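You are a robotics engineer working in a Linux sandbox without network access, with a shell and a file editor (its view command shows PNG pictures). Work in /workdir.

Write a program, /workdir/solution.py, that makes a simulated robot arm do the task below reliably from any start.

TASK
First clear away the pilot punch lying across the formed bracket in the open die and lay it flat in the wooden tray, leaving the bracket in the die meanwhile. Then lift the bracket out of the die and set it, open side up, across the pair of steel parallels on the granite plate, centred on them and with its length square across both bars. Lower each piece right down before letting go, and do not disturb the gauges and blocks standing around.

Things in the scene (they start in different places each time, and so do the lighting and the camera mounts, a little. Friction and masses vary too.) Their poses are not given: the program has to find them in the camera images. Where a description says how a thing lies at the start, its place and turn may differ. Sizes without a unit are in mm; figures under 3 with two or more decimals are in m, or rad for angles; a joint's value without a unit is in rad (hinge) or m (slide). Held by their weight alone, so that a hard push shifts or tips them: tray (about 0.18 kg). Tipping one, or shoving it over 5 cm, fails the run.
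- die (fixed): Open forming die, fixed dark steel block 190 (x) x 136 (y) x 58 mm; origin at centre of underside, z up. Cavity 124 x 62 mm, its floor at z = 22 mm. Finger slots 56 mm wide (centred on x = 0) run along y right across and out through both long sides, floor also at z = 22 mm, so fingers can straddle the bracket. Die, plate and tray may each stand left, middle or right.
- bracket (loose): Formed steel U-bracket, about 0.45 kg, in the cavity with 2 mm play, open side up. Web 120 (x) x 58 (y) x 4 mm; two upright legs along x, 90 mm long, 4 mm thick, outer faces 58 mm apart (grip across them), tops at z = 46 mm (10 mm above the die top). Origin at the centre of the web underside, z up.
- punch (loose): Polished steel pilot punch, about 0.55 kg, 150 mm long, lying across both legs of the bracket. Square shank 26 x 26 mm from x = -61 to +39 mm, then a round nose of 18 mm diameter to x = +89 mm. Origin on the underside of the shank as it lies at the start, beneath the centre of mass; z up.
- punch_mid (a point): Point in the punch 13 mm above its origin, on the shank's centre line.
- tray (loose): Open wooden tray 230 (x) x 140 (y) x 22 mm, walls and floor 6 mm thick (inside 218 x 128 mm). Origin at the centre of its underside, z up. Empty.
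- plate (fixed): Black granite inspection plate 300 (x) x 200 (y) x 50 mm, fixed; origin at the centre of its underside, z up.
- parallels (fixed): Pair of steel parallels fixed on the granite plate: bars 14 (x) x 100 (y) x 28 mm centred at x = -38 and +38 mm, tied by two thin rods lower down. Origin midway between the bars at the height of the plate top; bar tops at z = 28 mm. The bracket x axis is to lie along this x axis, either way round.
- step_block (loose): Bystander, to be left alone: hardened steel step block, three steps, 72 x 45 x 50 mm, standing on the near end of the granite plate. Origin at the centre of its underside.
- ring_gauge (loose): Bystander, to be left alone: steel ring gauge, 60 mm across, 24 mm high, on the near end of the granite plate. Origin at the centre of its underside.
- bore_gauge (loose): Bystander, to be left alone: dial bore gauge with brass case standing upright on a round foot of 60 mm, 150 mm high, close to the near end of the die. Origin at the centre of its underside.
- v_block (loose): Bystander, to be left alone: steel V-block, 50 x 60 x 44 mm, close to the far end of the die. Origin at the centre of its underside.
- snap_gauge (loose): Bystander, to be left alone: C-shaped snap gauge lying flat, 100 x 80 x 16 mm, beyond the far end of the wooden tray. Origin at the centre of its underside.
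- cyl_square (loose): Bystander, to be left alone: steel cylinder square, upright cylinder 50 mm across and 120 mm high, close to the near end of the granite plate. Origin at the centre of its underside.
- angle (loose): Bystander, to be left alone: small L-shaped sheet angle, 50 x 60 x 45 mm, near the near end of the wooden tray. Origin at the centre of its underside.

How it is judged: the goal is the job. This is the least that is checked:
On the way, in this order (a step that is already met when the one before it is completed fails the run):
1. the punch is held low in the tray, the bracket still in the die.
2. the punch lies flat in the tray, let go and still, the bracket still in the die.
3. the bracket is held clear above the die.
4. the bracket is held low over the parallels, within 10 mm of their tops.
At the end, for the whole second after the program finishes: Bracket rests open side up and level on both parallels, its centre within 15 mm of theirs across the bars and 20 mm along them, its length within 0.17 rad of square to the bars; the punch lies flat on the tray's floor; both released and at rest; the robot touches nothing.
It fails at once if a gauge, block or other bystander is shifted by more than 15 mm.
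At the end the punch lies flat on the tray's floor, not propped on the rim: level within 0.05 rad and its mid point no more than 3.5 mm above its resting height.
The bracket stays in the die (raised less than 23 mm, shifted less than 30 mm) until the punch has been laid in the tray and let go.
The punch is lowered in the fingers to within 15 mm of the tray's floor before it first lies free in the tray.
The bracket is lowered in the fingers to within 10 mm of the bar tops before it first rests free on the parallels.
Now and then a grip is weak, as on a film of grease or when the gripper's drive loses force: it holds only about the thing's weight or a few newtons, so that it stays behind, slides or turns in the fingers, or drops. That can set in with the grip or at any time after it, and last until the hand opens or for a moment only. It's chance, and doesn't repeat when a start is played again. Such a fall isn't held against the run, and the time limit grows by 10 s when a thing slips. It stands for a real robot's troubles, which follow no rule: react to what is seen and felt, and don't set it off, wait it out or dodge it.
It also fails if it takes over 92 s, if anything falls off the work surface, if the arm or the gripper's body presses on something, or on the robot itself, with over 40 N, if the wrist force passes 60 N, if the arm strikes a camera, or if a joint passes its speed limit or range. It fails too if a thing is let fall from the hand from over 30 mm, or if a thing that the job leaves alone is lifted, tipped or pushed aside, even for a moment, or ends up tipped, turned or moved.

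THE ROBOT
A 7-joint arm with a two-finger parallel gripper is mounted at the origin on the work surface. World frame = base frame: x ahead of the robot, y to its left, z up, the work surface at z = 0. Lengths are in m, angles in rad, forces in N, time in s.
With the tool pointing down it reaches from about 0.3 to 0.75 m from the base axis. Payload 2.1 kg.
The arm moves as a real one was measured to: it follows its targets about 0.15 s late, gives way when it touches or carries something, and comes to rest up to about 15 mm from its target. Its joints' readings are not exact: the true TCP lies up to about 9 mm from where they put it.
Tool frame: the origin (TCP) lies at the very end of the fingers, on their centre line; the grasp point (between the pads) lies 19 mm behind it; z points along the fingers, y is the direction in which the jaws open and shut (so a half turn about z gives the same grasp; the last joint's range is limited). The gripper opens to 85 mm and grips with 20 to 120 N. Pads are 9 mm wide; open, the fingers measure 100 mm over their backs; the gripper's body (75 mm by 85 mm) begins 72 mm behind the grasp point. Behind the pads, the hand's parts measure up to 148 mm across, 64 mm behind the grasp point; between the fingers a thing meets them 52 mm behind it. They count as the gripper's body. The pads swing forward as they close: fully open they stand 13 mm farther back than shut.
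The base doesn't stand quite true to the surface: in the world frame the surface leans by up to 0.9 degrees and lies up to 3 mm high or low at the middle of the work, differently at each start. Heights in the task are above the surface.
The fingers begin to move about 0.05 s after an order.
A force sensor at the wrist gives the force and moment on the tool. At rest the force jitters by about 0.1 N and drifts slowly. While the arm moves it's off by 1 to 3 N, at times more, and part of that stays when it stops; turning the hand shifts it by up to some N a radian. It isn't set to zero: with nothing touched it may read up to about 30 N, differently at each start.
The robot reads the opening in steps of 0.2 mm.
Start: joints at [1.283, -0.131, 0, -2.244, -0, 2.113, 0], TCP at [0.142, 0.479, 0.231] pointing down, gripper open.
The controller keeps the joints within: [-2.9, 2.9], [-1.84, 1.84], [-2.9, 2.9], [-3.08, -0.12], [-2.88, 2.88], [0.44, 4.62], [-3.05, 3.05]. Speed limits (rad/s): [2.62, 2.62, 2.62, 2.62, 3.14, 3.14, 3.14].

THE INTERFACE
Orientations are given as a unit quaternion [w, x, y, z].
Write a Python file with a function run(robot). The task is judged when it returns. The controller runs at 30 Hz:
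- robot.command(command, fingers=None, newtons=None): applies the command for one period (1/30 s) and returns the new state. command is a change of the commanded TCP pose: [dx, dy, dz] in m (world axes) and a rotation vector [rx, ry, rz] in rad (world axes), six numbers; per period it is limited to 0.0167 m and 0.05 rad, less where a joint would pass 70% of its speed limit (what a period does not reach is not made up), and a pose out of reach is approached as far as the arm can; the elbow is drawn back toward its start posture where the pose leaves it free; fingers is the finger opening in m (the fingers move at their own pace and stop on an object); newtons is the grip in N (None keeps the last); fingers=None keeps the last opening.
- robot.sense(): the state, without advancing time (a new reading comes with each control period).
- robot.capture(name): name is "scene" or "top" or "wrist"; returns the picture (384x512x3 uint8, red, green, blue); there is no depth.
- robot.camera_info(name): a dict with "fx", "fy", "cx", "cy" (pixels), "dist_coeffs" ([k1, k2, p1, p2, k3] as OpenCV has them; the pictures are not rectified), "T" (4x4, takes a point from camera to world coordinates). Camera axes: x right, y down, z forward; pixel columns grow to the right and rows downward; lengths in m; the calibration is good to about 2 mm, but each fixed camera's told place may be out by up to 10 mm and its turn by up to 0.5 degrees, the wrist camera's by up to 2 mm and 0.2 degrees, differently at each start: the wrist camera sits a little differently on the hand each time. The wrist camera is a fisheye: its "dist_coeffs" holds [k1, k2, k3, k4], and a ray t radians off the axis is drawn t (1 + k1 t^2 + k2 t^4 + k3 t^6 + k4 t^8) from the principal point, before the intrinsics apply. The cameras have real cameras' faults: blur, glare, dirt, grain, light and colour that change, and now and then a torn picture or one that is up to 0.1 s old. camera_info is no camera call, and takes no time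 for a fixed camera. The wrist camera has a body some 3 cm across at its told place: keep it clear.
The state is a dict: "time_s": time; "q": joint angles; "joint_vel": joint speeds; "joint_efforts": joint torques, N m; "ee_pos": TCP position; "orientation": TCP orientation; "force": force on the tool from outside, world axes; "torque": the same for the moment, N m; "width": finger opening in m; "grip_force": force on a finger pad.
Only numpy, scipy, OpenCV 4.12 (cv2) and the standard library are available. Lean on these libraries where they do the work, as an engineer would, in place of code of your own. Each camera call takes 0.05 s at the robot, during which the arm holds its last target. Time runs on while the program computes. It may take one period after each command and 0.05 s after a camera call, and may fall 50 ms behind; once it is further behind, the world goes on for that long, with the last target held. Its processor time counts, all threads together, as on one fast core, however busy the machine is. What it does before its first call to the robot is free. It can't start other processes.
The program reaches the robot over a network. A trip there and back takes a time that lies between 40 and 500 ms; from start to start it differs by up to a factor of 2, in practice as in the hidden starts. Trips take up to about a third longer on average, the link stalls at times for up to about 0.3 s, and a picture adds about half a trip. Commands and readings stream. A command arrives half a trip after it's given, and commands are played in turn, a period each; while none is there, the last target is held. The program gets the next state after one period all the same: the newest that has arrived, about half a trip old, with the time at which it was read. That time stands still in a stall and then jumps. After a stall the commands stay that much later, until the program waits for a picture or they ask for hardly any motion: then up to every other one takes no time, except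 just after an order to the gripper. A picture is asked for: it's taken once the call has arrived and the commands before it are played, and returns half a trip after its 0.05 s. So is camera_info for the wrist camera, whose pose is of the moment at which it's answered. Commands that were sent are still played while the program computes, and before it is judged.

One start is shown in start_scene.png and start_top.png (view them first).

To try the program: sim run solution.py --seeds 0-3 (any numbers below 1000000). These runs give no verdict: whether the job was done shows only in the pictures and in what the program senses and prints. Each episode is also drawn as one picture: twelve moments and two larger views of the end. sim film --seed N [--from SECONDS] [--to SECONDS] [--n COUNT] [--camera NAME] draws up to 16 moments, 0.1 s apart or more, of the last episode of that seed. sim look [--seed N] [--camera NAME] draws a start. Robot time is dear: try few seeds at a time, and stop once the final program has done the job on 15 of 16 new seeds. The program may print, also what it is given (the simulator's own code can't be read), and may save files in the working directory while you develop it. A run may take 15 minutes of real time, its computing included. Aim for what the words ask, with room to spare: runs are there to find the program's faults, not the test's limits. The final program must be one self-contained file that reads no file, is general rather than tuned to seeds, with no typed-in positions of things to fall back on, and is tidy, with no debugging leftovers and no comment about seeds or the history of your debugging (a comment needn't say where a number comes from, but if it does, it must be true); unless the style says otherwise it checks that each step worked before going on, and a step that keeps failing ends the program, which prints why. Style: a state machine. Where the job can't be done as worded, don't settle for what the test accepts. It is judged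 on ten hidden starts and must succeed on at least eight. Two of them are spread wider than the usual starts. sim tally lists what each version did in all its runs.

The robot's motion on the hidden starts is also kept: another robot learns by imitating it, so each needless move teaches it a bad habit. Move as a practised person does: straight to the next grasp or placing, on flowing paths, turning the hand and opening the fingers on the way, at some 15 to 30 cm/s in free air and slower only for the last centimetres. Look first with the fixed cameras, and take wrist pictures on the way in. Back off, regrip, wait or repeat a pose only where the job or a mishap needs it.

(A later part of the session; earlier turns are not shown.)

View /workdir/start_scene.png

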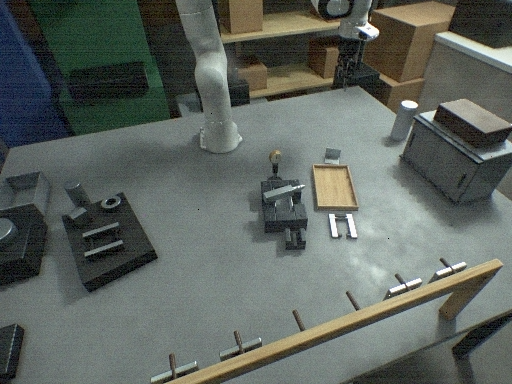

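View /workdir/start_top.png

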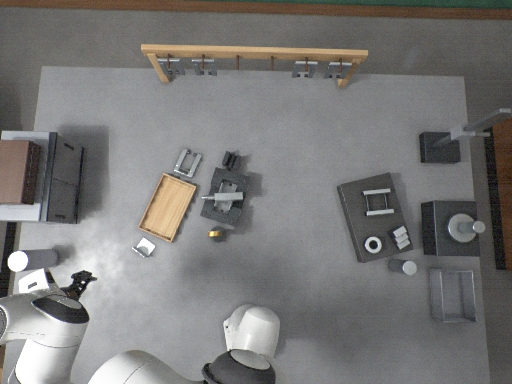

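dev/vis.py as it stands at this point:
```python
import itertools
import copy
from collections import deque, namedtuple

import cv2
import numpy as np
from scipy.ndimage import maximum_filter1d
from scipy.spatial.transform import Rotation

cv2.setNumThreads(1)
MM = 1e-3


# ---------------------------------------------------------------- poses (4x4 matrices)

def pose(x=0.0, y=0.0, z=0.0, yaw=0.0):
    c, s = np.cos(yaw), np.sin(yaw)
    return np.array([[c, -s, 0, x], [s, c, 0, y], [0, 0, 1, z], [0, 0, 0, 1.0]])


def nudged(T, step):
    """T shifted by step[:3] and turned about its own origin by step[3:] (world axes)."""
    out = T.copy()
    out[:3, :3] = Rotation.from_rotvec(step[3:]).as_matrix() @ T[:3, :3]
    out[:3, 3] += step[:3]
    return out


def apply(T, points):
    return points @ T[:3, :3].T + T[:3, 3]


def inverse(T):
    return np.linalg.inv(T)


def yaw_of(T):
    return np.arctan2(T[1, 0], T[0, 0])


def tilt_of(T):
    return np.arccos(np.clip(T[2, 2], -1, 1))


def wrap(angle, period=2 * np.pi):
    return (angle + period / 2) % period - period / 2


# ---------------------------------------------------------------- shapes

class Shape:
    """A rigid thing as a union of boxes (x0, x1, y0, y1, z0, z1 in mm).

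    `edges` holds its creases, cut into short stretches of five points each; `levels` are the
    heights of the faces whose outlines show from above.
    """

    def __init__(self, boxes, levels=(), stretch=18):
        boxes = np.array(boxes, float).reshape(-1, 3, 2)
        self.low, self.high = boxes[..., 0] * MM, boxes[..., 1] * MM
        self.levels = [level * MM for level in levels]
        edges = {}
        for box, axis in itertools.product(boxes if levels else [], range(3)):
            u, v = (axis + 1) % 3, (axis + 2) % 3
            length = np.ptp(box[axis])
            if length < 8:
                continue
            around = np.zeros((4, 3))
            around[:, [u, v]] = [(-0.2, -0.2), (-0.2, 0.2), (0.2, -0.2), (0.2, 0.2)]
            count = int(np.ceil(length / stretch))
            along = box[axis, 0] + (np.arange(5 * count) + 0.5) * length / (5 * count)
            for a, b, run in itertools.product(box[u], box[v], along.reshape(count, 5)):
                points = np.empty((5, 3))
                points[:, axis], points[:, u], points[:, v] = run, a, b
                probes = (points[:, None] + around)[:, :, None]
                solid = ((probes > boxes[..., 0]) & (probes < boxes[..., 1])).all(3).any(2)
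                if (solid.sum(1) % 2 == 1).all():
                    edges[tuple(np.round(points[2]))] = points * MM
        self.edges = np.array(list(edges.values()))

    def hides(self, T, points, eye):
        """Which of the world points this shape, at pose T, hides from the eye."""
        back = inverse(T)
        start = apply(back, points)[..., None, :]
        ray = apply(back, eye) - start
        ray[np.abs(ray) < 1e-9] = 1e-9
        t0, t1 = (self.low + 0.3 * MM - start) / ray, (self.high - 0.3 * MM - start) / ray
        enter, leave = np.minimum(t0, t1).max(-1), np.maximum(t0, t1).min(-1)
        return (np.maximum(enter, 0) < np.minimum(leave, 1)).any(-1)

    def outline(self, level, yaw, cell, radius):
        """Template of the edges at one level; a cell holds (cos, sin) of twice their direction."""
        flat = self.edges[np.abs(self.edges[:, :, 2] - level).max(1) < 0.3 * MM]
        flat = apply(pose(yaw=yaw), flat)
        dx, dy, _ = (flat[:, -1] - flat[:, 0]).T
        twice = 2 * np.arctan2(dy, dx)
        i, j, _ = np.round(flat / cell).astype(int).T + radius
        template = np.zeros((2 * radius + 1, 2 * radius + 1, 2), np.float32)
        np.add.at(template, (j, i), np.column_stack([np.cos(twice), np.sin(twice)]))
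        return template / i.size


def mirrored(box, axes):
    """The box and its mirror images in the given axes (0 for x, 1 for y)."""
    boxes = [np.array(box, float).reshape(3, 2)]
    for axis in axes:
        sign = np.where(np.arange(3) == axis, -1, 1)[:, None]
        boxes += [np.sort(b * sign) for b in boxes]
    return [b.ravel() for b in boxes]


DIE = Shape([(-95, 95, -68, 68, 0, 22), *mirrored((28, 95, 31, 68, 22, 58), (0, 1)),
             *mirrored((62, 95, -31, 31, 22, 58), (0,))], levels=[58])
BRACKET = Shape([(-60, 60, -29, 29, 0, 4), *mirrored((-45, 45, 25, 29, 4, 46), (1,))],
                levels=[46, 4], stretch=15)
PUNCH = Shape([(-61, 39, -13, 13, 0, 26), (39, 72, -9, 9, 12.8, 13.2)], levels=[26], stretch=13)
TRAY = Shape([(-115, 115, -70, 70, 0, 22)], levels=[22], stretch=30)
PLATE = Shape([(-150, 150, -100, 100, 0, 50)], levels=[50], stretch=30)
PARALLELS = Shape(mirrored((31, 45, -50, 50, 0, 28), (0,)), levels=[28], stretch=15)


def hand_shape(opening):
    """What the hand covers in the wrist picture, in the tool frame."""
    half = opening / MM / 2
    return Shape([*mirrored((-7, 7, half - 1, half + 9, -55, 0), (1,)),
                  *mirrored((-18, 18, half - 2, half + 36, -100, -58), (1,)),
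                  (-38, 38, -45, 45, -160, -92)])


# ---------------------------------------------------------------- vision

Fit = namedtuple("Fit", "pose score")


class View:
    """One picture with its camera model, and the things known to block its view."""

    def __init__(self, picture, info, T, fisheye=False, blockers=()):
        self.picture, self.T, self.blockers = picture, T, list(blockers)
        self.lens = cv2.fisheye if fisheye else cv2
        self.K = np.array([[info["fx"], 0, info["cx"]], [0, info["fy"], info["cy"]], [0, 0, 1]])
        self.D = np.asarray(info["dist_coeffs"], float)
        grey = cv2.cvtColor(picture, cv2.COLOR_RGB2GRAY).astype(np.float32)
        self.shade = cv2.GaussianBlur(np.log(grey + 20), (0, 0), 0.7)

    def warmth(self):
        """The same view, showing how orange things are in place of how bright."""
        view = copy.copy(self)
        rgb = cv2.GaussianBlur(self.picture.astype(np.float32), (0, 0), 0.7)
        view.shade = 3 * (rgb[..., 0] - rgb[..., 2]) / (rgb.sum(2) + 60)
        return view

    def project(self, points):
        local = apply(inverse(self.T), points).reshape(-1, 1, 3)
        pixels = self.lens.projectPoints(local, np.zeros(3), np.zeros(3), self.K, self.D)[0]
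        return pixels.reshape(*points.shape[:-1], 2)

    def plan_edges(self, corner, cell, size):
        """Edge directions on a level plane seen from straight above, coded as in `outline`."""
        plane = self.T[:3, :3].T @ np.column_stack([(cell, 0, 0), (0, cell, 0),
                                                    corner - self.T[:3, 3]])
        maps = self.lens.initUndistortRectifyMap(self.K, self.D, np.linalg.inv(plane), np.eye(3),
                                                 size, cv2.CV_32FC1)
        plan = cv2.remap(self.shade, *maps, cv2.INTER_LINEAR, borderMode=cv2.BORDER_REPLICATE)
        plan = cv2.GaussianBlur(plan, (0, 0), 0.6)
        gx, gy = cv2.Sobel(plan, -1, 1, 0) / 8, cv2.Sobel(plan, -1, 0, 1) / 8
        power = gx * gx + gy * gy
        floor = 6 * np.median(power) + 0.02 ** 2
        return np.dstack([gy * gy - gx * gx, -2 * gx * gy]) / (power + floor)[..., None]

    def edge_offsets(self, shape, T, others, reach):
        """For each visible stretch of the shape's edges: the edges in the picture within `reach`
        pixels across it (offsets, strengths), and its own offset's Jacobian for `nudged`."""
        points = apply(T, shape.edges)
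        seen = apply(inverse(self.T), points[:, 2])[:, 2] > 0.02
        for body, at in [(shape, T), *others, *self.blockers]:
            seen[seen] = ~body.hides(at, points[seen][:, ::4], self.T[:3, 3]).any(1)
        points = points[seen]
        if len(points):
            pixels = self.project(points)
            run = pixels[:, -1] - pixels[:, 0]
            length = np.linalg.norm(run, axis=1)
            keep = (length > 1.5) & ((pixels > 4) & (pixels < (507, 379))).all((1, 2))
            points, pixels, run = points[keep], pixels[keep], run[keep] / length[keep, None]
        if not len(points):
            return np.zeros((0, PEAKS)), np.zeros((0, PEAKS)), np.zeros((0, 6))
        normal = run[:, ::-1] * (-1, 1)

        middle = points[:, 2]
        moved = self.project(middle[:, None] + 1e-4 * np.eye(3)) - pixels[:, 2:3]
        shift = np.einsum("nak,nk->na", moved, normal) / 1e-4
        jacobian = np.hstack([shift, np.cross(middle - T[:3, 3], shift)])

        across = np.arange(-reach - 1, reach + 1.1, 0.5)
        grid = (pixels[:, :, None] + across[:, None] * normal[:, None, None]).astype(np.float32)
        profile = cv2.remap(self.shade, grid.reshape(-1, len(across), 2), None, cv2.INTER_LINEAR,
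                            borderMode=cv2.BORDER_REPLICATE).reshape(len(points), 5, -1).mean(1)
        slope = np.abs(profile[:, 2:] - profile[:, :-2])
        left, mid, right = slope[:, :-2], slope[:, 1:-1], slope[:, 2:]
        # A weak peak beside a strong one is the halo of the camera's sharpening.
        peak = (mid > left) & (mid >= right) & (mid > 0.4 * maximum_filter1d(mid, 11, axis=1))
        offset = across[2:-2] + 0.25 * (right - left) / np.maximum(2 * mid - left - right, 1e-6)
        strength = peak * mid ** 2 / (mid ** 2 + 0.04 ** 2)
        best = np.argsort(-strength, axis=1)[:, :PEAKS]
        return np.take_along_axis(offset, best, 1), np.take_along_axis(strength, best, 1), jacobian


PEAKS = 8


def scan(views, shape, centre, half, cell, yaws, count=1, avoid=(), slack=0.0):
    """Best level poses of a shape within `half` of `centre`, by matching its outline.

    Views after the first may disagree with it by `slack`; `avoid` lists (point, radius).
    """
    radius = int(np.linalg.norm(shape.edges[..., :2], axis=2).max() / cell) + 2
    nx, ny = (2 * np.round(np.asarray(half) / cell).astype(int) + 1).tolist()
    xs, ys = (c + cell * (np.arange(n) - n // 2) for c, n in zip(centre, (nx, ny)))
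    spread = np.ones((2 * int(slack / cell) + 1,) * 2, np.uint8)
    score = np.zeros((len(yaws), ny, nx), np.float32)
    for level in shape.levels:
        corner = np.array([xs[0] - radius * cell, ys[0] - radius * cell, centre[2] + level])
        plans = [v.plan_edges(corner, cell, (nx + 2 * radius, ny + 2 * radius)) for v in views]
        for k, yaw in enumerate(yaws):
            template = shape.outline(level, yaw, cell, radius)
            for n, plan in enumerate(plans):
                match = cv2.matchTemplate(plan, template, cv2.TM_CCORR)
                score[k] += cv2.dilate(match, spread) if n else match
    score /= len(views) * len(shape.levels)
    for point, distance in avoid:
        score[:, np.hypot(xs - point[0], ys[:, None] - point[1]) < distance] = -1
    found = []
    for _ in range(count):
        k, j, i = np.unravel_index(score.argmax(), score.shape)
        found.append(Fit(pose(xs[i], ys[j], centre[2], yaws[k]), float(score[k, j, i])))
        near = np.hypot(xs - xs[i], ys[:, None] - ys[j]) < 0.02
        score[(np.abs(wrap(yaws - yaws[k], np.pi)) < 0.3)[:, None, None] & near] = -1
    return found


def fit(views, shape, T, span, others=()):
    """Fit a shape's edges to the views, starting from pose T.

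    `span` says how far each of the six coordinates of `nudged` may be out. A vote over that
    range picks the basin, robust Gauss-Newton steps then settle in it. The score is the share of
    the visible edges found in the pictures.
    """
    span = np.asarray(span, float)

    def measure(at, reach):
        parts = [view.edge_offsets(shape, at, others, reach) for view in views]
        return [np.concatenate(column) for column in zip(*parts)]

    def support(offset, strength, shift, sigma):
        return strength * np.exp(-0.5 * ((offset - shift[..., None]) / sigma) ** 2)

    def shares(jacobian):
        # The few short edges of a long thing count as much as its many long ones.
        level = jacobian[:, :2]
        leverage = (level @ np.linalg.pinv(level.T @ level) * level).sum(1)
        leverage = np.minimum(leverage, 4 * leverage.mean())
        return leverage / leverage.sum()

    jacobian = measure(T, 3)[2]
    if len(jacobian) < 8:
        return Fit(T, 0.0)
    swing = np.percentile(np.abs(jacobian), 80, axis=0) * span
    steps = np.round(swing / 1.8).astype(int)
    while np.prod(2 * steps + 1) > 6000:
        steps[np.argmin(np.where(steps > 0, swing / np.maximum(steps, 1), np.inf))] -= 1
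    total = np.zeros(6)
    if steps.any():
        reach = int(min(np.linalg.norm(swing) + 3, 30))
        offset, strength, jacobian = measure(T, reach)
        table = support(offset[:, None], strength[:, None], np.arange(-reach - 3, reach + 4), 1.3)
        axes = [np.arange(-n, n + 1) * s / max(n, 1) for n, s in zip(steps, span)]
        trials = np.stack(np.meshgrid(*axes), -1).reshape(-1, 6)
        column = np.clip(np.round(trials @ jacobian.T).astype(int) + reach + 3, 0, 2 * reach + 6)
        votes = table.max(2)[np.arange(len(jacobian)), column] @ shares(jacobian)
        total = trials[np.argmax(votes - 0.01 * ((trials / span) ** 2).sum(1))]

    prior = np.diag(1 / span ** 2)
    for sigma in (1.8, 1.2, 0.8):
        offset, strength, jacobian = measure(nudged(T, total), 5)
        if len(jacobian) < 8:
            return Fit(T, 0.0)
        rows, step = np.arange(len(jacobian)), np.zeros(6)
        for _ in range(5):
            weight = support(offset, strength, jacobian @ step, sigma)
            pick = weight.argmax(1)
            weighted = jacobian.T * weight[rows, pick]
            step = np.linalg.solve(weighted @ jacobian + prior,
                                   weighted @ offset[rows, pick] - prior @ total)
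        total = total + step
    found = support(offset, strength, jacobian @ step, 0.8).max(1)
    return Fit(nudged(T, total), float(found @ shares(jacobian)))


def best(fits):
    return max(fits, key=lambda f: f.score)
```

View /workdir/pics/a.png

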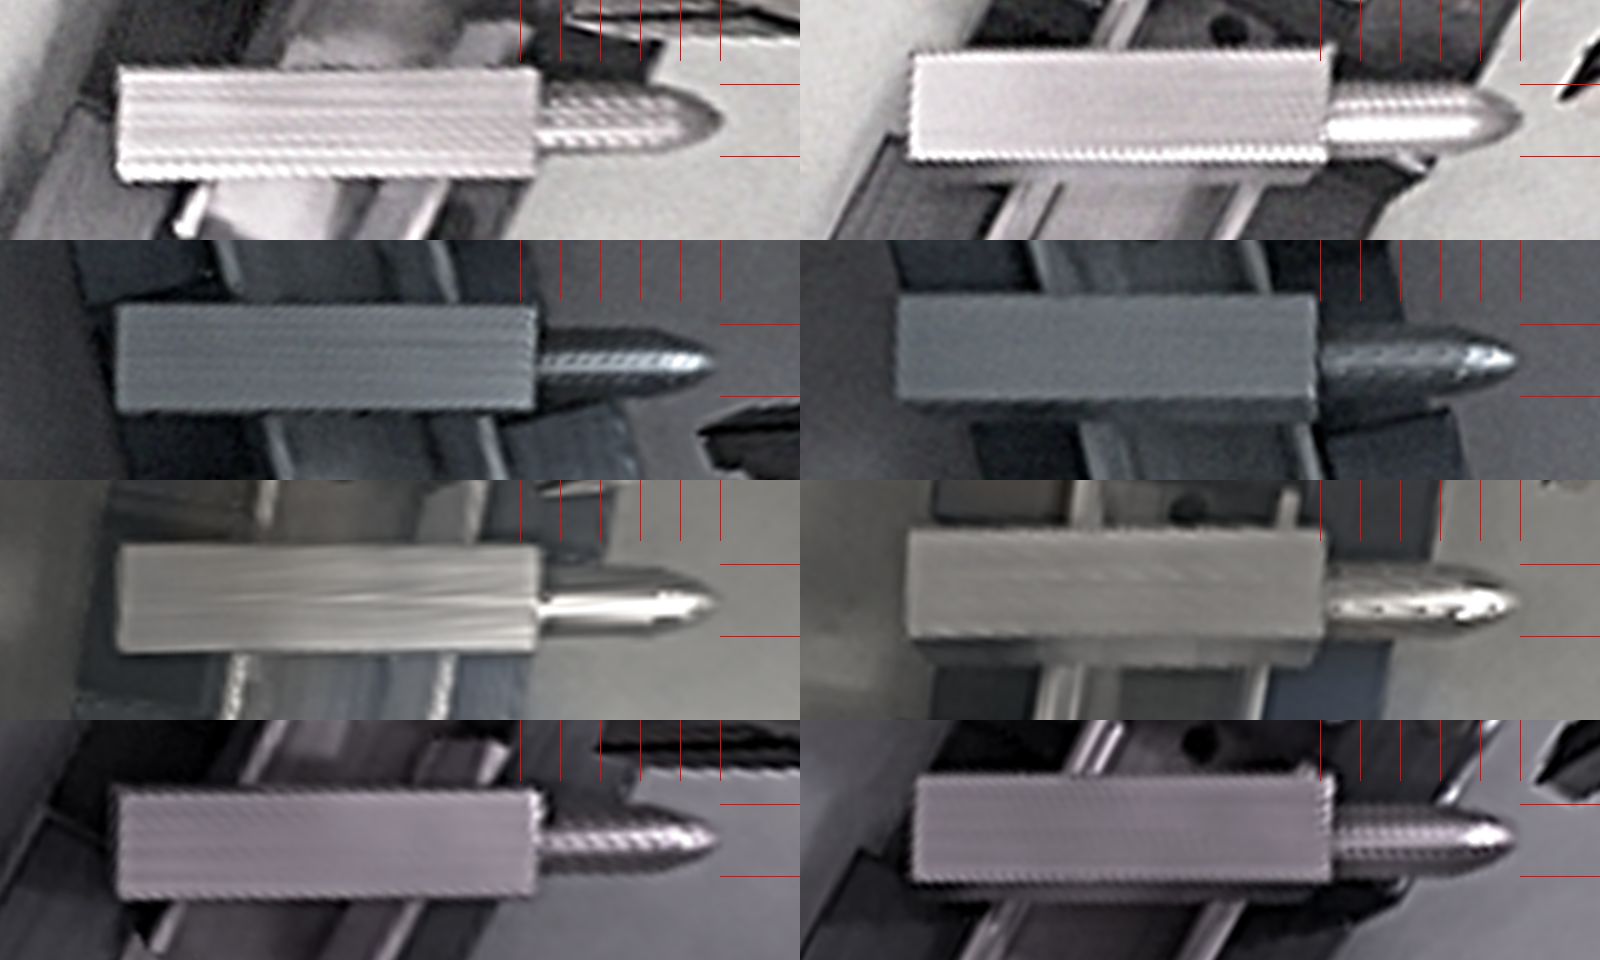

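```bash
cd /workdir; python3 - <<'E'
s=open('dev/vis.py').read()
s=s.replace("(-38, 38, -45, 45, -160, -92)])","(-16, 16, -45, 45, -125, -80), (-38, 38, -45, 45, -160, -125)])")
s=s.replace("(-18, 18, half - 2, half + 36, -100, -58)","(-15, 15, half - 4, half + 36, -100, -52)")
s=s.replace("def __init__(self, boxes, levels=(), stretch=18):","def __init__(self, boxes, levels=(), stretch=18, lines=()):")
s=s.replace("        self.edges = np.array(list(edges.values()))","        self.edges = np.array([*edges.values(), *(np.linspace(a, b, 5) * MM for a, b in lines)])")
s=s.replace("""its creases, cut into short stretches of five points each; `levels` are the
    heights of the faces whose outlines show from above.""","""its creases and any further `lines`, as short stretches of five points each;
    `levels` are the heights of the faces whose outlines show from above.""")
s=s.replace("PUNCH = Shape([(-61, 39, -13, 13, 0, 26), (39, 72, -9, 9, 12.8, 13.2)], levels=[26], stretch=13)",
"""NOSE = [(44, 9), (54, 9), (64, 9), (75, 8.5), (82, 6.5), (88, 3)]
PUNCH = Shape([(-61, 39, -13, 13, 0, 26)], levels=[26], stretch=13,
              lines=[((x0, side * y0, 13), (x1, side * y1, 13))
                     for (x0, y0), (x1, y1) in zip(NOSE, NOSE[1:]) for side in (-1, 1)])
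END_FOR_END = pose(x=-22 * MM, yaw=np.pi)  # the same shank with the nose at its other end""")
s=s.replace('''    """T shifted by step[:3] and turned about its own origin by step[3:] (world axes)."""
    out = T.copy()
    out[:3, :3] = Rotation.from_rotvec(step[3:]).as_matrix() @ T[:3, :3]
    out[:3, 3] += step[:3]
    return out''','''    """T shifted by step[:3] and turned by the rotation vector step[3:], in its own axes."""
    change = pose(*step[:3])
    change[:3, :3] = Rotation.from_rotvec(step[3:]).as_matrix()
    return T @ change''')
s=s.replace("""        jacobian = np.hstack([shift, np.cross(middle - T[:3, 3], shift)])""","""        turn = np.cross(middle - T[:3, 3], shift)
        jacobian = np.hstack([shift @ T[:3, :3], turn @ T[:3, :3]])""")
s=s.replace("\n\nPEAKS = 8\n","").replace('Fit = namedtuple("Fit", "pose score")','Fit = namedtuple("Fit", "pose score")\nPEAKS = 8  # edges of the picture kept for each stretch of a shape\'s edge')
open('dev/vis.py','w').write(s)
E
python3 dev/t2.py | grep -v 'tray\|bars\|pred'; python3 dev/t1.py | grep -o ' pu .*'
cat > dev/ctl.py <<'E'


# ---------------------------------------------------------------- arm

PERIOD = 1 / 30
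FAST, BRISK, SLOW, TOUCH = 0.28, 0.20, 0.07, 0.04  # m/s
TURN_RATE = 1.25  # rad/s
DOWN = np.diag([1.0, -1.0, -1.0, 1.0])
ERROR_SCALE = np.array([1, 1, 1, 0.2, 0.2, 0.2])  # makes metres and radians comparable


def hand_pose(place):
    """The tool's pose from its place: x, y, z, lean about world x and y, yaw."""
    T = pose(*place[:3])
    T[:3, :3] = Rotation.from_rotvec([place[3], place[4], 0]).as_matrix()
    return T @ pose(yaw=place[5]) @ DOWN


def hand_place(T, near_yaw):
    """The inverse of `hand_pose`, with the yaw unwrapped to lie near `near_yaw`."""
    up = -T[:3, 2]
    lean = np.cross([0, 0, 1], up) / np.sinc(np.arccos(np.clip(up[2], -1, 1)) / np.pi)
    yaw = yaw_of(Rotation.from_rotvec(-lean).as_matrix() @ T[:3, :3])
    return np.array([*T[:3, 3], *lean[:2], near_yaw + wrap(yaw - near_yaw)])


class Arm:
    """Smooth, drift-corrected motion of the hand.

    A lead point runs along straight legs. Its moving average, which rounds the corners and ramps
    the speed, is the reference; an integrator takes out what friction and load add to it.
    """

    def __init__(self, robot):
        self.robot = robot
        self.place = np.zeros(6)
        self.forces = deque(maxlen=12)
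        self.read(robot.sense())
        self.lens = robot.camera_info("wrist")
        self.camera_mount = inverse(hand_pose(self.place)) @ self.lens["T"]
        self.sent, self.trim = self.place.copy(), np.zeros(6)
        self.trimming = True
        self.fingers = self.newtons = None
        self.rest_at(self.place)

    def read(self, state):
        self.state = state
        T = pose(*state["ee_pos"])
        T[:3, :3] = Rotation.from_quat(state["orientation"], scalar_first=True).as_matrix()
        self.place = hand_place(T, self.place[5])
        self.forces.append(state["force"][2])

    def rest_at(self, place):
        self.lead = place.copy()
        self.window = deque([place.copy()] * 11, maxlen=11)
        self.trail = deque([place.copy()] * 9, maxlen=9)

    def upward_force(self, samples=3):
        return float(np.median(list(self.forces)[-samples:]))

    def tick(self):
        self.window.append(self.lead.copy())
        reference = np.mean(self.window, axis=0)
        self.trail.append(self.trail[-1] + 0.25 * (reference - self.trail[-1]))
        step = reference + self.trim - self.sent
        step /= max(1, np.linalg.norm(step[:3]) / 0.016, np.linalg.norm(step[3:]) / 0.049)
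        turn = hand_pose(self.sent + step)[:3, :3] @ hand_pose(self.sent)[:3, :3].T
        self.sent = self.sent + step
        before = self.state["time_s"]
        self.read(self.robot.command([*step[:3], *Rotation.from_matrix(turn).as_rotvec()],
                                     self.fingers, self.newtons))
        self.fingers = self.newtons = None
        if self.trimming and self.state["time_s"] > before:
            self.correct_drift()

    def correct_drift(self):
        """Integrate the distance from the recent path. Lag along the path is not an error."""
        trail = np.array(self.trail) * ERROR_SCALE
        misses = self.place * ERROR_SCALE - trail
        nearest = np.linalg.norm(misses, axis=1).argmin()
        miss, heading = misses[nearest], np.gradient(trail, axis=0)[nearest]
        if np.linalg.norm(heading) > 0.03 * PERIOD:
            miss = miss - heading * (miss @ heading) / (heading @ heading)
        trim = self.trim * ERROR_SCALE - 2.5 * PERIOD * np.clip(miss, -0.01, 0.01)
        self.trim = np.clip(trim, -0.025, 0.025) / ERROR_SCALE

    def follow(self, legs, stop=None):
        """Run the lead point along (place, speed) legs. False if `stop` came true first."""
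        spare = 0.0
        for goal, speed in legs:
            start, change = self.lead.copy(), goal - self.lead
            duration = max(np.linalg.norm(change[:3]) / speed,
                           np.linalg.norm(change[3:]) / TURN_RATE)
            while spare + PERIOD < duration:
                spare += PERIOD
                self.lead = start + change * spare / duration
                self.tick()
                if stop and stop():
                    return False
            spare -= duration
            self.lead = goal.copy()
        return True

    def wait(self, until, seconds):
        """Keep the commands flowing until a condition holds. False on timeout."""
        for _ in range(round(seconds / PERIOD)):
            self.tick()
            if until():
                return True
        return False

    def glide(self, stop=None):
        """Let the reference catch up with the lead point. False if `stop` came true first."""
        return not self.wait(stop or (lambda: False), self.window.maxlen * PERIOD)

    def look(self):
        """A wrist picture, and the hand's pose when it was taken."""
        then, before = self.state["time_s"], self.place
        picture = self.robot.capture("wrist")
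        self.read(self.robot.sense())
        share = min(1.0, PICTURE_AGE / max(self.state["time_s"] - then, 1e-3))
        hand = hand_pose(self.place + share * (before - self.place))
        blockers = [(hand_shape(self.state["width"]), hand)]
        return View(picture, self.lens, hand @ self.camera_mount, True, blockers), hand


PICTURE_AGE = 0.05


# ---------------------------------------------------------------- the job

# width: across the gripped faces; tips: height of the fingertips above the piece's underside;
# opening: of the fingers on the way in and out.
Piece = namedtuple("Piece", "name shape width height tips opening")
PIECES = [Piece("punch", PUNCH, 26 * MM, 26 * MM, 6 * MM, 56 * MM),
          Piece("bracket", BRACKET, 58 * MM, 46 * MM, 9 * MM, 85 * MM)]

IN_CAVITY, ON_LEGS, TRAY_FLOOR = pose(z=22 * MM), 68 * MM, 6 * MM
PLATE_TOP, BAR_TOPS = 50 * MM, 28 * MM
CLEAR = 0.18  # whatever hangs lowest travels this high, over the 150 mm bore gauge
GRIP, EASY_GRIP = 80.0, 20.0
HALF_TURN = np.radians(np.arange(-90, 90, 5))
WORK_CENTRE, WORK_HALF = (0.48, 0.0, 0.0), (0.30, 0.58)  # the front of the arm's reach

# How far a pose may be out: x, y, z, then turns about x, y, z.
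SNUG = (0.003, 0.003, 0.002, 0.005, 0.005, 0.03)
NEAR = (0.008, 0.008, 0.002, 0.005, 0.005, 0.06)
FIRST_LOOK = (0.035, 0.035, 0.014, 0.015, 0.015, 0.06)
LATER_LOOK = (0.025, 0.025, 0.010, 0.012, 0.012, 0.05)
IN_FINGERS = (0.008, 0.002, 0.012, 0.01, 0.45, 0.02)
FALLEN = (0.008, 0.008, 0.015, 0.10, 0.25, 0.08)
SEEN = 0.45  # least score of a fit that is believed
TRIES = 5


class Failure(Exception):
    pass


def raised(place, height):
    return place + (0, 0, height, 0, 0, 0)


def level(T):
    return pose(*T[:3, 3], yaw_of(T))


class Job:
    """The state machine: each state is a method that returns the next state."""

    def __init__(self, robot):
        self.robot, self.arm = robot, Arm(robot)
        self.todo = list(PIECES)
        self.at = {}  # the best known pose of each shape
        self.fallen = False  # the piece in work no longer lies as it did at the start
        self.die_seen = False
        self.held = None  # the piece's pose in the tool frame
        self.goal = None  # the hand's place for the next grasp or placing
        self.setbacks = Counter()

    def run(self):
        state = self.survey
        while state:
            state = state()

    @property
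    def piece(self):
        return self.todo[0]

    def setback(self, why, state):
        """Go on with a repairing state, unless this has gone wrong too often."""
        message = f"{self.piece.name}: {why}"
        self.setbacks[message] += 1
        if self.setbacks[message] >= TRIES:
            raise Failure(f"{message}, {TRIES} times")
        print(f"{self.arm.state['time_s']:.1f} s, {message}")
        return state

    # ------------------------------------------------------------ states

    def survey(self):
        """Find everything with the fixed cameras."""
        top, scene = (View(self.robot.capture(name), info, info["T"])
                      for name in ("top", "scene") for info in [self.robot.camera_info(name)])
        found = {}

        def find(shape, views, *region, **options):
            guess = scan(views, shape, *region, HALF_TURN, **options)[0]
            found[shape] = fit(views[:1], shape, guess.pose, NEAR)
            return found[shape].pose[:3, 3]

        plate = find(PLATE, [top], WORK_CENTRE, WORK_HALF, 0.006)
        tray = find(TRAY, [top.warmth()], WORK_CENTRE, WORK_HALF, 0.006)
        die = find(DIE, [top, scene], WORK_CENTRE, WORK_HALF, 0.005, slack=0.02,
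                   avoid=[(plate, 0.16), (tray, 0.13)])
        find(PARALLELS, [top], plate + (0, 0, PLATE_TOP), (0.11, 0.11), 0.004)
        find(PUNCH, [top], die + (0, 0, ON_LEGS), (0.045, 0.045), 0.003)
        if min(f.score for f in found.values()) < 0.3:
            return self.setback("the fixed cameras do not show everything", self.survey)
        self.at = {shape: f.pose for shape, f in found.items()}
        self.at[BRACKET] = self.at[DIE] @ IN_CAVITY
        return self.approach

    def approach(self):
        """Travel towards the piece, turning the hand and setting the fingers on the way."""
        self.arm.fingers, self.arm.trimming = self.piece.opening, True
        self.travel(self.grasp_place(), hang=0.0)
        return self.sight_piece

    def sight_piece(self):
        """Measure the piece with the wrist camera."""
        view, _ = self.arm.look()
        shape = self.piece.shape
        if self.fallen:
            seen = self.fit_piece([view], self.at[shape], FALLEN)
        else:
            if not self.sight_die(view):
                return self.setback("the die does not show in the wrist picture", self.sight_piece)
            seen = self.fit_piece([view], self.at[shape], NEAR if shape is PUNCH else SNUG)
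        if seen.score < SEEN:
            return self.setback("not where it was expected", self.search)
        self.at[shape] = seen.pose
        return self.grasp

    def grasp(self):
        """Go down around the piece and close on it."""
        arm, piece = self.arm, self.piece
        goal, free = self.grasp_place(), arm.upward_force(6)
        sunk = piece.height - piece.tips

        def blocked():
            return arm.upward_force() - free > 10

        def there():
            return (np.abs(arm.place - goal)[:3] < (3 * MM, 3 * MM, 3 * MM)).all()

        if arm.follow([(raised(goal, sunk + 0.03), BRISK), (raised(goal, sunk), 2 * SLOW),
                       (goal, SLOW)], blocked):
            arm.wait(lambda: there() or blocked(), 1.2)
        arm.trimming = False
        if blocked():
            arm.rest_at(raised(arm.place, 1 * MM))
            if arm.place[2] - goal[2] > sunk - 8 * MM:
                return self.setback("the fingers met something on the way down", self.search)

        arm.fingers, arm.newtons = 0.0, GRIP
        widths = deque(maxlen=3)

        def closed():
            widths.append(arm.state["width"])
            return (len(widths) == 3 and np.ptp(widths) < 0.5 * MM
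                    and widths[-1] < piece.width + 4 * MM)

        arm.wait(closed, 1.5)
        if self.lost():
            return self.setback("the fingers did not close on it", self.search)
        # The pads square the piece up; it keeps its place along and up the jaws.
        lying = inverse(hand_pose(arm.place)) @ self.at[piece.shape]
        ahead = np.sign(lying[0, 0])
        self.held = nudged(pose(lying[0, 3], 0, lying[2, 3], np.arccos(ahead)) @ DOWN,
                           (0, 0, 0, 0, np.arcsin(lying[2, 0]), 0))
        return self.carry

    def carry(self):
        """Lift the piece straight out and take it towards its resting place."""
        self.arm.trimming = True
        if not self.travel(self.rest_place(), self.piece.tips, self.lost):
            return self.setback("slipped from the fingers", self.search)
        return self.sight_rest

    def sight_rest(self):
        """Measure the resting place, and how the piece now sits in the fingers."""
        view, hand = self.arm.look()
        shape = self.piece.shape
        if self.lost():
            return self.setback("slipped from the fingers", self.search)
        seen = fit([view], shape, hand @ self.held, IN_FINGERS)
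        if seen.score > SEEN:
            self.held = inverse(hand) @ seen.pose
        self.at[shape] = hand @ self.held
        if not self.sight_support(view):
            return self.setback("its resting place does not show in the wrist picture",
                                self.sight_rest)
        return self.lower

    def lower(self):
        """Lower the piece until its support carries it."""
        arm = self.arm
        goal, hanging = self.rest_place(), arm.upward_force(6)
        # A piece that has turned in the fingers lands on one end, and swings level in an easy grip.
        dip = 0.09 * np.sin(tilt_of(hand_pose(goal) @ self.held))
        if dip > 6 * MM:
            arm.newtons = EASY_GRIP

        def landed():
            return arm.upward_force() - hanging > 8

        def ended():
            return landed() or self.lost()

        if arm.follow([(raised(goal, 0.06 + dip), BRISK), (raised(goal, 0.018 + dip), 2 * SLOW)],
                      ended):
            arm.follow([(raised(goal, -0.04), TOUCH)], ended)
        if self.lost():
            return self.setback("slipped from the fingers", self.search)
        down = landed()
        arm.trimming = False
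        arm.rest_at(np.array([*arm.lead[:2], arm.place[2] - 2 * MM, *arm.lead[3:]]))
        if not down or arm.place[2] - goal[2] > 0.022:
            return self.setback("did not come down on its resting place", self.carry)
        return self.release

    def release(self):
        """Let go, and check that the piece lies as it should."""
        arm, piece = self.arm, self.piece
        self.at[piece.shape] = level(hand_pose(arm.place) @ self.held)
        arm.fingers = piece.opening
        if not arm.wait(lambda: arm.state["width"] > piece.width + 10 * MM, 1.5):
            return self.setback("the fingers did not open", self.release)
        view, _ = arm.look()
        seen = fit([view], piece.shape, self.at[piece.shape], (0.005, 0.005, 0.005, 0.03, 0.1, 0.05))
        if seen.score < SEEN or not self.well_placed(seen.pose):
            return self.setback("does not lie as it should", self.search)
        self.at[piece.shape] = seen.pose
        self.todo.pop(0)
        self.fallen = False
        return self.approach if self.todo else self.withdraw

    def withdraw(self):
        self.arm.follow([(raised(self.arm.lead, 0.10), BRISK)])
        self.arm.glide()
        print("Done: the punch is in the tray and the bracket on the parallels.")

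    def search(self):
        raise Failure("search")

    # ------------------------------------------------------------ seeing and feeling

    def lost(self):
        return abs(self.arm.state["width"] - self.piece.width) > 5 * MM

    def others(self, shape):
        return [(other, at) for other, at in self.at.items() if other not in (shape, TRAY)]

    def fit_piece(self, views, guess, span):
        shape = self.piece.shape
        guesses = [guess, guess @ END_FOR_END] if shape is PUNCH else [guess]
        fits = [fit(views, shape, g, span, self.others(shape)) for g in guesses]
        if self.fallen:
            return best(fits)
        # Lying across both legs, the punch has its centre of mass near the die's centre line.
        to_die = inverse(self.at[DIE])
        return max(fits, key=lambda f: f.score - 4 * abs((to_die @ f.pose)[1, 3]))

    def sight_die(self, view):
        """Measure the die; what lies in it moves along. The first time, the same shift is the
        best guess at the top camera's error everywhere else."""
        seen = fit([view], DIE, self.at[DIE], LATER_LOOK if self.die_seen else FIRST_LOOK,
                   self.others(DIE))
        if seen.score < SEEN:
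            return False
        if not self.die_seen:
            shift = pose(*(seen.pose - self.at[DIE])[:3, 3])
            for shape in (TRAY, PLATE, PARALLELS):
                self.at[shape] = shift @ self.at[shape]
        self.move_along(level(seen.pose), DIE, *(piece.shape for piece in self.todo))
        self.die_seen = True
        return True

    def sight_support(self, view):
        if self.piece.shape is PUNCH:
            # Colour shows where the tray is, but too softly to tell its height.
            seen = fit([view.warmth()], TRAY, self.at[TRAY], (0.03, 0.03, 0.001, 0.005, 0.005, 0.08),
                       self.others(TRAY))
            group = [TRAY]
        else:
            # The bracket hides the parallels; the top camera has shown where they are on the plate.
            seen = fit([view], PLATE, self.at[PLATE], LATER_LOOK, self.others(PLATE))
            group = [PLATE, PARALLELS]
        if seen.score > SEEN:
            self.move_along(seen.pose, *group)
        return seen.score > SEEN

    def move_along(self, new_pose, *shapes):
        """Put the first shape at a new pose; the others keep their poses relative to it."""
        change = new_pose @ inverse(self.at[shapes[0]])
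        for shape in shapes:
            self.at[shape] = level(change @ self.at[shape])

    def well_placed(self, at):
        lie = inverse(self.rest_pose()) @ at
        if self.piece.shape is PUNCH:
            inside = (np.abs(apply(lie, PUNCH.edges)[..., :2]) < (109 * MM, 64 * MM)).all()
            return inside and tilt_of(lie) < 0.1
        return (abs(lie[0, 3]) < 11 * MM and abs(lie[1, 3]) < 15 * MM and tilt_of(lie) < 0.1
                and abs(wrap(yaw_of(lie), np.pi)) < 0.12)

    # ------------------------------------------------------------ planning

    def rest_pose(self):
        """The middle of the piece's resting place."""
        if self.piece.shape is PUNCH:
            return self.at[TRAY] @ pose(z=TRAY_FLOOR)
        return self.at[PARALLELS] @ pose(z=BAR_TOPS)

    def easy_yaw(self, yaw, position, next_yaw=None):
        """Of the yaws half a turn apart, the one that takes least turning, now and next (by
        default, back to the middle of the last joint's range)."""
        bearing = np.arctan2(position[1], position[0])
        centred = bearing + wrap(yaw - bearing, np.pi)
        options = [y for y in centred + np.pi * np.arange(-1, 2) if abs(y - bearing) < 2.6]
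        if next_yaw is None:
            return min(options, key=lambda y: abs(y - self.arm.lead[5]) + 1.2 * abs(y - bearing))
        return min(options, key=lambda y: 1.2 * abs(y - self.arm.lead[5]) + abs(y - next_yaw))

    def grasp_place(self):
        at, rest = self.at[self.piece.shape], self.rest_pose()
        tips = apply(at, np.array([0, 0, self.piece.tips]))
        bearing = np.arctan2(rest[1, 3], rest[0, 3])
        next_yaw = bearing + wrap(yaw_of(rest) - bearing, np.pi)
        return np.array([*tips, 0, 0, self.easy_yaw(yaw_of(at), tips, next_yaw)])

    def rest_place(self):
        """Where the upright hand must be for the piece to lie level in its resting place."""
        rest = self.rest_pose()
        yaw = self.easy_yaw(yaw_of(rest), rest[:3, 3])
        piece = hand_pose([0, 0, 0, 0, 0, yaw]) @ self.held
        pivot = inverse(self.held)[:3, 3]
        middle = 14 * MM if self.piece.shape is PUNCH else 0.0
        tips = rest[:3, 3] + apply(pose(yaw=yaw_of(piece)), pivot - (middle, 0, 0))
        return np.array([*tips, 0, 0, yaw])

    def travel(self, goal, hang, stop=None):
        """Arc up and over to a viewpoint a little short of the goal and above it."""
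        arm = self.arm
        start, top = arm.lead.copy(), CLEAR + hang + self.at[DIE][2, 3]
        distance = np.linalg.norm((goal - start)[:2])
        legs = []
        if start[2] < top - 0.05:
            legs.append((raised(start, 0.015), 2 * SLOW))
            start = raised(start, top - 0.05 - start[2])
            legs.append((start, FAST))
        end = goal + (start - goal) * (1, 1, 0, 0, 0, 0) * min(1, 0.025 / max(distance, MM))
        for share in np.linspace(0, 1, int(distance / 0.04) + 2)[1:]:
            point = start + share * (end - start)
            point[2] = top + (1 - share) * max(0, start[2] - top) + 0.06 * share * (1 - share)
            # Keep well out from the base, where the arm would fold up.
            point[:2] *= max(1, min(0.36, np.hypot(*end[:2])) / np.hypot(*point[:2]))
            legs.append((point, FAST))
        return arm.follow(legs, stop) and arm.glide(stop)


def run(robot):
    try:
        Job(robot).run()
    except Failure as failure:
        print(f"Stopped: {failure}")
E
sed -i 's/from collections import deque/from collections import Counter, deque/' dev/vis.py
cat > dev/log_tail.py <<'E'


import pickle
_run=run
class Proxy:
    def __init__(s,r): s.r=r; s.log=[]; s.pics=[]; s.job=None; s.st=''; s.info={}; s.fits=[]
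    def command(s,c,f=None,n=None):
        a=s.job.arm
        if 'inject' in globals(): c,f,n=inject(s,c,f,n)
        st=s.r.command(c,f,n); s.log.append((s.st,np.mean(a.window,axis=0),a.trim.copy(),st,f)); return st
    def sense(s): return s.r.sense()
    def camera_info(s,n): s.info[n]=s.r.camera_info(n); return s.info[n]
    def capture(s,n):
        s0=s.r.sense(); p=s.r.capture(n); s.pics.append((s.st,n,p,s0,s.r.sense(),dict((NAMES[k],v) for k,v in s.job.at.items()))); return p
NAMES={DIE:'die',BRACKET:'bracket',PUNCH:'punch',TRAY:'tray',PLATE:'plate',PARALLELS:'bars'}
_fit=fit
def run(robot):
    global fit
    p=Proxy(robot); j=p.job=Job(p); state=j.survey; line=[]
    def fit(views,shape,T,span,others=()):
        f=_fit(views,shape,T,span,others); p.fits.append((p.st,len(p.pics)-1,NAMES[shape],T,f.pose,f.score,views[0].T)); return f
    try:
        while state:
            p.st=state.__name__; n=len(p.fits); t=j.arm.state['time_s']; nm=p.st
            state=state(); ex=''
            if nm!='search':
              for _,_,k,T,F,sc,_ in p.fits[n:]:
                d=(F-T)[:3,3]*1e3
                ex+=' %s %.2f'%(k,sc)+('' if nm=='survey' else '[%.0f %.0f %.0f t%.2f]'%(*d,tilt_of(F)))
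            if nm=='grasp': ex+=' err %s w %.1f'%(((j.arm.place-j.arm.lead)*1e3).round(0),j.arm.state['width']*1e3)
            if nm=='lower' and j.held is not None: ex+=' err %s'%((j.arm.place-j.rest_place())*1e3).round(0)
            if ex: print('%5.1f %s%s'%(t,nm,ex))
    except Failure as e: print('Stopped',e)
    finally:
        k='%05d'%(int(abs(p.info['top']['T'][0,3])*1e7)%100000); print('key',k)
        if not j.todo:
            p.st='end'; v,h=j.arm.look(); b=_fit([v],BRACKET,j.at[BRACKET],(.008,.008,.008,.02,.02,.05),[(PARALLELS,j.at[PARALLELS])]); r=_fit([v],PARALLELS,b.pose@pose(z=-.028),(.012,.012,.002,.005,.005,.08),[(BRACKET,b.pose)])
            l=inverse(r.pose)@b.pose; print('END off',(l[:3,3]*1e3).round(1),'yaw %.3f'%wrap(yaw_of(l),np.pi),'%.2f %.2f'%(b.score,r.score))
        pickle.dump(dict(log=p.log,pics=p.pics,info=p.info,fits=p.fits,mount=j.arm.camera_mount),open('/workdir/data/r%s.pkl'%k,'wb'))
E
cat > dev/mk.sh <<'E'
cd /workdir; cat dev/vis.py dev/ctl.py > solution.py; cat solution.py dev/log_tail.py > dev/logged.py
E
sh dev/mk.sh; sim run dev/logged.py --seeds 0-1
```

```text
0 (0.544 0.309 0.000 y-0.49 t0.00 s0.56) (0.544 0.307 0.068 y0.61 t0.00 s0.66) (0.598 -0.063 0.001 y-0.51 t0.00 s0.66) (0.515 -0.389 0.049 y-0.16 t0.00 s0.70)
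   (0.547 0.306 0.009 y-0.49 t0.02 s0.77) [-0.016 -0.009] (0.546 0.303 0.076 y0.61 t0.02 s0.88) 0.73 (-0.001 0.001 0.022 y0.00 t0.00 s0.74) 0.020 0.037
   (0.546 0.307 0.008 y-0.49 t0.01 s0.70) [-0.011  0.001] (0.545 0.304 0.076 y0.61 t0.01 s0.83) 0.70 (-0.001 -0.000 0.022 y0.00 t0.00 s0.74) 0.019 0.037
   (0.545 0.307 0.007 y-0.48 t0.02 s0.69) [-0.016 -0.011] (0.544 0.304 0.075 y0.61 t0.02 s0.80) 0.67 (-0.001 0.000 0.022 y0.01 t0.00 s0.72) 0.019 0.035
   (0.546 0.305 0.007 y-0.49 t0.00 s0.72) [-0.005 -0.   ] (0.546 0.302 0.075 y0.60 t0.01 s0.71) 0.59 (-0.000 0.000 0.022 y0.01 t0.00 s0.78) 0.016 0.032
1 (0.527 -0.250 0.000 y0.44 t0.00 s0.62) (0.527 -0.256 0.068 y2.27 t0.00 s0.73) (0.609 0.120 0.001 y0.04 t0.00 s0.76) (0.452 0.375 0.050 y0.04 t0.00 s0.75)
   (0.542 -0.273 0.000 y0.44 t0.00 s0.71) [0.004 0.   ] (0.541 -0.279 0.068 y2.27 t0.00 s0.88) 0.74 (0.002 -0.002 0.021 y-0.00 t0.00 s0.83) 0.019 0.038
   (0.543 -0.275 0.004 y0.44 t0.01 s0.66) [-0.004  0.004] (0.541 -0.278 0.070 y2.27 t0.01 s0.82) 0.73 (0.001 0.000 0.021 y-0.01 t0.00 s0.82) 0.020 0.037
   (0.543 -0.274 0.003 y0.45 t0.01 s0.64) [-0.01   0.004] (0.541 -0.277 0.069 y2.27 t0.01 s0.83) 0.68 (0.001 -0.000 0.022 y-0.01 t0.00 s0.84) 0.021 0.041
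   (0.543 -0.278 0.002 y0.45 t0.01 s0.73) [-0.01  -0.004] (0.541 -0.281 0.069 y2.27 t0.01 s0.86) 0.76 (-0.001 0.001 0.023 y-0.01 t0.00 s0.80) 0.019 0.039
2 (0.622 -0.034 0.000 y-0.41 t0.00 s0.67) (0.628 -0.039 0.068 y1.00 t0.00 s0.78) (0.363 0.243 0.000 y-0.36 t0.00 s0.70) (0.433 -0.445 0.049 y-0.12 t0.00 s0.73)
   (0.622 -0.041 0.003 y-0.41 t0.01 s0.59) [ 0.003 -0.007] (0.627 -0.046 0.070 y0.99 t0.01 s0.81) 0.71 (0.000 -0.000 0.021 y0.02 t0.00 s0.73) 0.021 0.039
   (0.622 -0.040 0.003 y-0.41 t0.01 s0.65) [ 0.003 -0.011] (0.627 -0.045 0.070 y1.00 t0.01 s0.81) 0.71 (0.000 -0.000 0.021 y0.01 t0.00 s0.78) 0.023 0.039
   (0.621 -0.039 0.002 y-0.41 t0.02 s0.71) [ 0.003 -0.018] (0.627 -0.044 0.068 y1.00 t0.02 s0.74) 0.60 (0.000 -0.000 0.022 y0.02 t0.00 s0.74) 0.025 0.040
   (0.622 -0.043 0.002 y-0.41 t0.01 s0.70) [-0.011  0.001] (0.628 -0.047 0.069 y1.00 t0.01 s0.75) 0.71 (0.001 0.000 0.022 y-0.00 t0.00 s0.59) 0.016 0.033
3 (0.464 -0.435 0.000 y0.09 t0.00 s0.64) (0.468 -0.433 0.068 y1.14 t0.00 s0.66) (0.593 0.034 0.000 y0.02 t0.00 s0.79) (0.450 0.422 0.049 y-0.08 t0.00 s0.79)
   (0.466 -0.440 -0.002 y0.08 t0.00 s0.78) [-0.002 -0.005] (0.470 -0.437 0.066 y1.15 t0.01 s0.86) 0.77 (0.000 0.001 0.022 y-0.00 t0.00 s0.82) 0.037 0.057
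   (0.465 -0.439 -0.001 y0.08 t0.01 s0.75) [-0.001 -0.009] (0.469 -0.436 0.066 y1.15 t0.01 s0.82) 0.70 (0.000 0.000 0.022 y-0.00 t0.00 s0.85) 0.023 0.042
   (0.465 -0.438 -0.003 y0.08 t0.02 s0.75) [ 0.002 -0.015] (0.469 -0.434 0.063 y1.15 t0.02 s0.74) 0.63 (-0.001 0.001 0.023 y-0.00 t0.00 s0.81) 0.027 0.045
   (0.465 -0.441 -0.003 y0.07 t0.01 s0.72) [-0.004  0.009] (0.469 -0.437 0.065 y1.15 t0.01 s0.82) 0.72 (-0.000 0.001 0.022 y-0.00 t0.00 s0.75) 0.017 0.037
 pu (0.001 -0.002 0.068 y1.10 t0.00 s0.66) [0.658 0.58  0.506 0.459 0.461 0.522]
 pu (-0.003 -0.005 0.068 y1.82 t0.00 s0.73) [0.592 0.727 0.432 0.549 0.494 0.411]
 pu (0.008 -0.002 0.068 y1.40 t0.00 s0.78) [0.776 0.699 0.479 0.52  0.392 0.413]
 pu (0.005 0.002 0.068 y1.06 t0.00 s0.66) [0.664 0.531 0.403 0.37  0.574 0.434]
 pu (0.018 -0.004 0.068 y1.78 t0.00 s0.80) [0.801 0.702 0.374 0.387 0.598 0.46 ]
 pu (0.000 0.002 0.068 y1.62 t0.00 s0.70) [0.696 0.573 0.399 0.348 0.499 0.531]
 pu (0.014 -0.002 0.068 y1.20 t0.00 s0.77) [0.532 0.482 0.769 0.672 0.452 0.447]
 pu (0.011 0.000 0.068 y1.30 t0.00 s0.77) [0.77  0.719 0.62  0.523 0.612 0.654]
 pu (0.004 -0.001 0.068 y1.98 t0.00 s0.80) [0.667 0.799 0.488 0.44  0.492 0.519]
 pu (-0.007 0.001 0.068 y1.82 t0.00 s0.69) [0.668 0.688 0.358 0.277 0.534 0.57 ]
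 pu (0.010 -0.005 0.068 y1.31 t0.00 s0.72) [0.718 0.593 0.595 0.518 0.52  0.434]
 pu (0.002 0.002 0.068 y2.06 t0.00 s0.80) [0.699 0.802 0.796 0.691 0.331 0.474]
 pu (0.017 -0.003 0.068 y1.76 t0.00 s0.66) [0.663 0.598 0.59  0.647 0.497 0.393]
 pu (-0.016 0.002 0.068 y1.30 t0.00 s0.77) [0.77  0.746 0.54  0.456 0.331 0.399]
 pu (0.018 -0.003 0.068 y1.97 t0.00 s0.72) [0.61  0.718 0.45  0.555 0.437 0.536]
 pu (-0.011 0.001 0.068 y1.41 t0.00 s0.77) [0.773 0.662 0.594 0.511 0.381 0.395]
seed 0: ran (21.18 s, 0.58 s of it while the program computed)
  peaks (forces smoothed over 0.04 s; joint_speed as a share of its limit): {'wrist_N': 11.0, 'joint_speed': 0.22}
  printed:
      0.0 survey plate 0.74 tray 0.66 die 0.55 bars 0.70 punch 0.66
      2.7 sight_piece die 0.64[6 -3 4 t0.02] punch 0.61[-3 -0 1 t0.00] punch 0.48[-3 -0 0 t0.00]
      2.8 grasp err [ 2.  3. -2. 16. -0. -2.] w 22.9
      6.5 sight_rest punch 0.87[0 1 -3 t0.10] tray 0.75[-1 -3 1 t0.00]
      6.6 lower err [ 1.  2. -5. 11. -6.  3.]
      8.7 release punch 0.66[-2 0 -5 t0.02]
     11.2 sight_piece die 0.71[-2 -2 2 t0.01] bracket 0.73[-1 1 1 t0.00]
     11.4 grasp err [ 2. -1. -3. -2. -8. -1.] w 55.8
     16.6 sight_rest bracket 0.63[-2 1 -0 t0.14] plate 0.85[-3 -11 -6 t0.00]
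     16.8 lower err [  2.   1.   5.   8. -15.  -1.]
     18.5 release bracket 0.65[-1 1 -5 t0.05]
    Done: the punch is in the tray and the bracket on the parallels.
    key 99919
    END off [ 5.9 -2.  28.4] yaw 0.006 0.82 0.79
seed 1: ran (23.04 s, 0.58 s of it while the program computed)
  peaks (forces smoothed over 0.04 s; joint_speed as a share of its limit): {'wrist_N': 18.89, 'joint_speed': 0.28}
  printed:
      0.0 survey plate 0.76 tray 0.76 die 0.61 bars 0.75 punch 0.61
      4.1 sight_piece die 0.63[13 -28 1 t0.01] punch 0.67[-1 2 -0 t0.00] punch 0.46[6 -7 -1 t0.00]
      4.3 grasp err [ 2. -0. -2.  3. -2. 15.] w 22.6
      8.8 sight_rest punch 0.95[2 -1 -3 t0.11] tray 0.73[8 8 0 t0.00]
      9.0 lower err [ 2. -1.  2. -8. -4. -2.]
     11.1 release punch 0.67[-2 -1 -2 t0.01]
     13.6 sight_piece die 0.76[4 -0 1 t0.01] bracket 0.72[2 1 -0 t0.00]
     13.8 grasp err [ 0.  5. -3. 10. -2. -1.] w 55.8
     18.6 sight_rest bracket 0.81[-1 -2 -1 t0.02] plate 0.75[8 15 -3 t0.00]
     18.9 lower err [  5.   3.   3.  -1. -11.   2.]
     20.4 release bracket 0.74[1 0 1 t0.02]
    Done: the punch is in the tray and the bracket on the parallels.
    key 24499
    END off [10.3  2.9 28.7] yaw 0.000 0.76 0.73
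seed 0 drawn, picture: /workdir/pics/film_24_0.png
seed 1 drawn, picture: /workdir/pics/film_24_1.png
2 run
```

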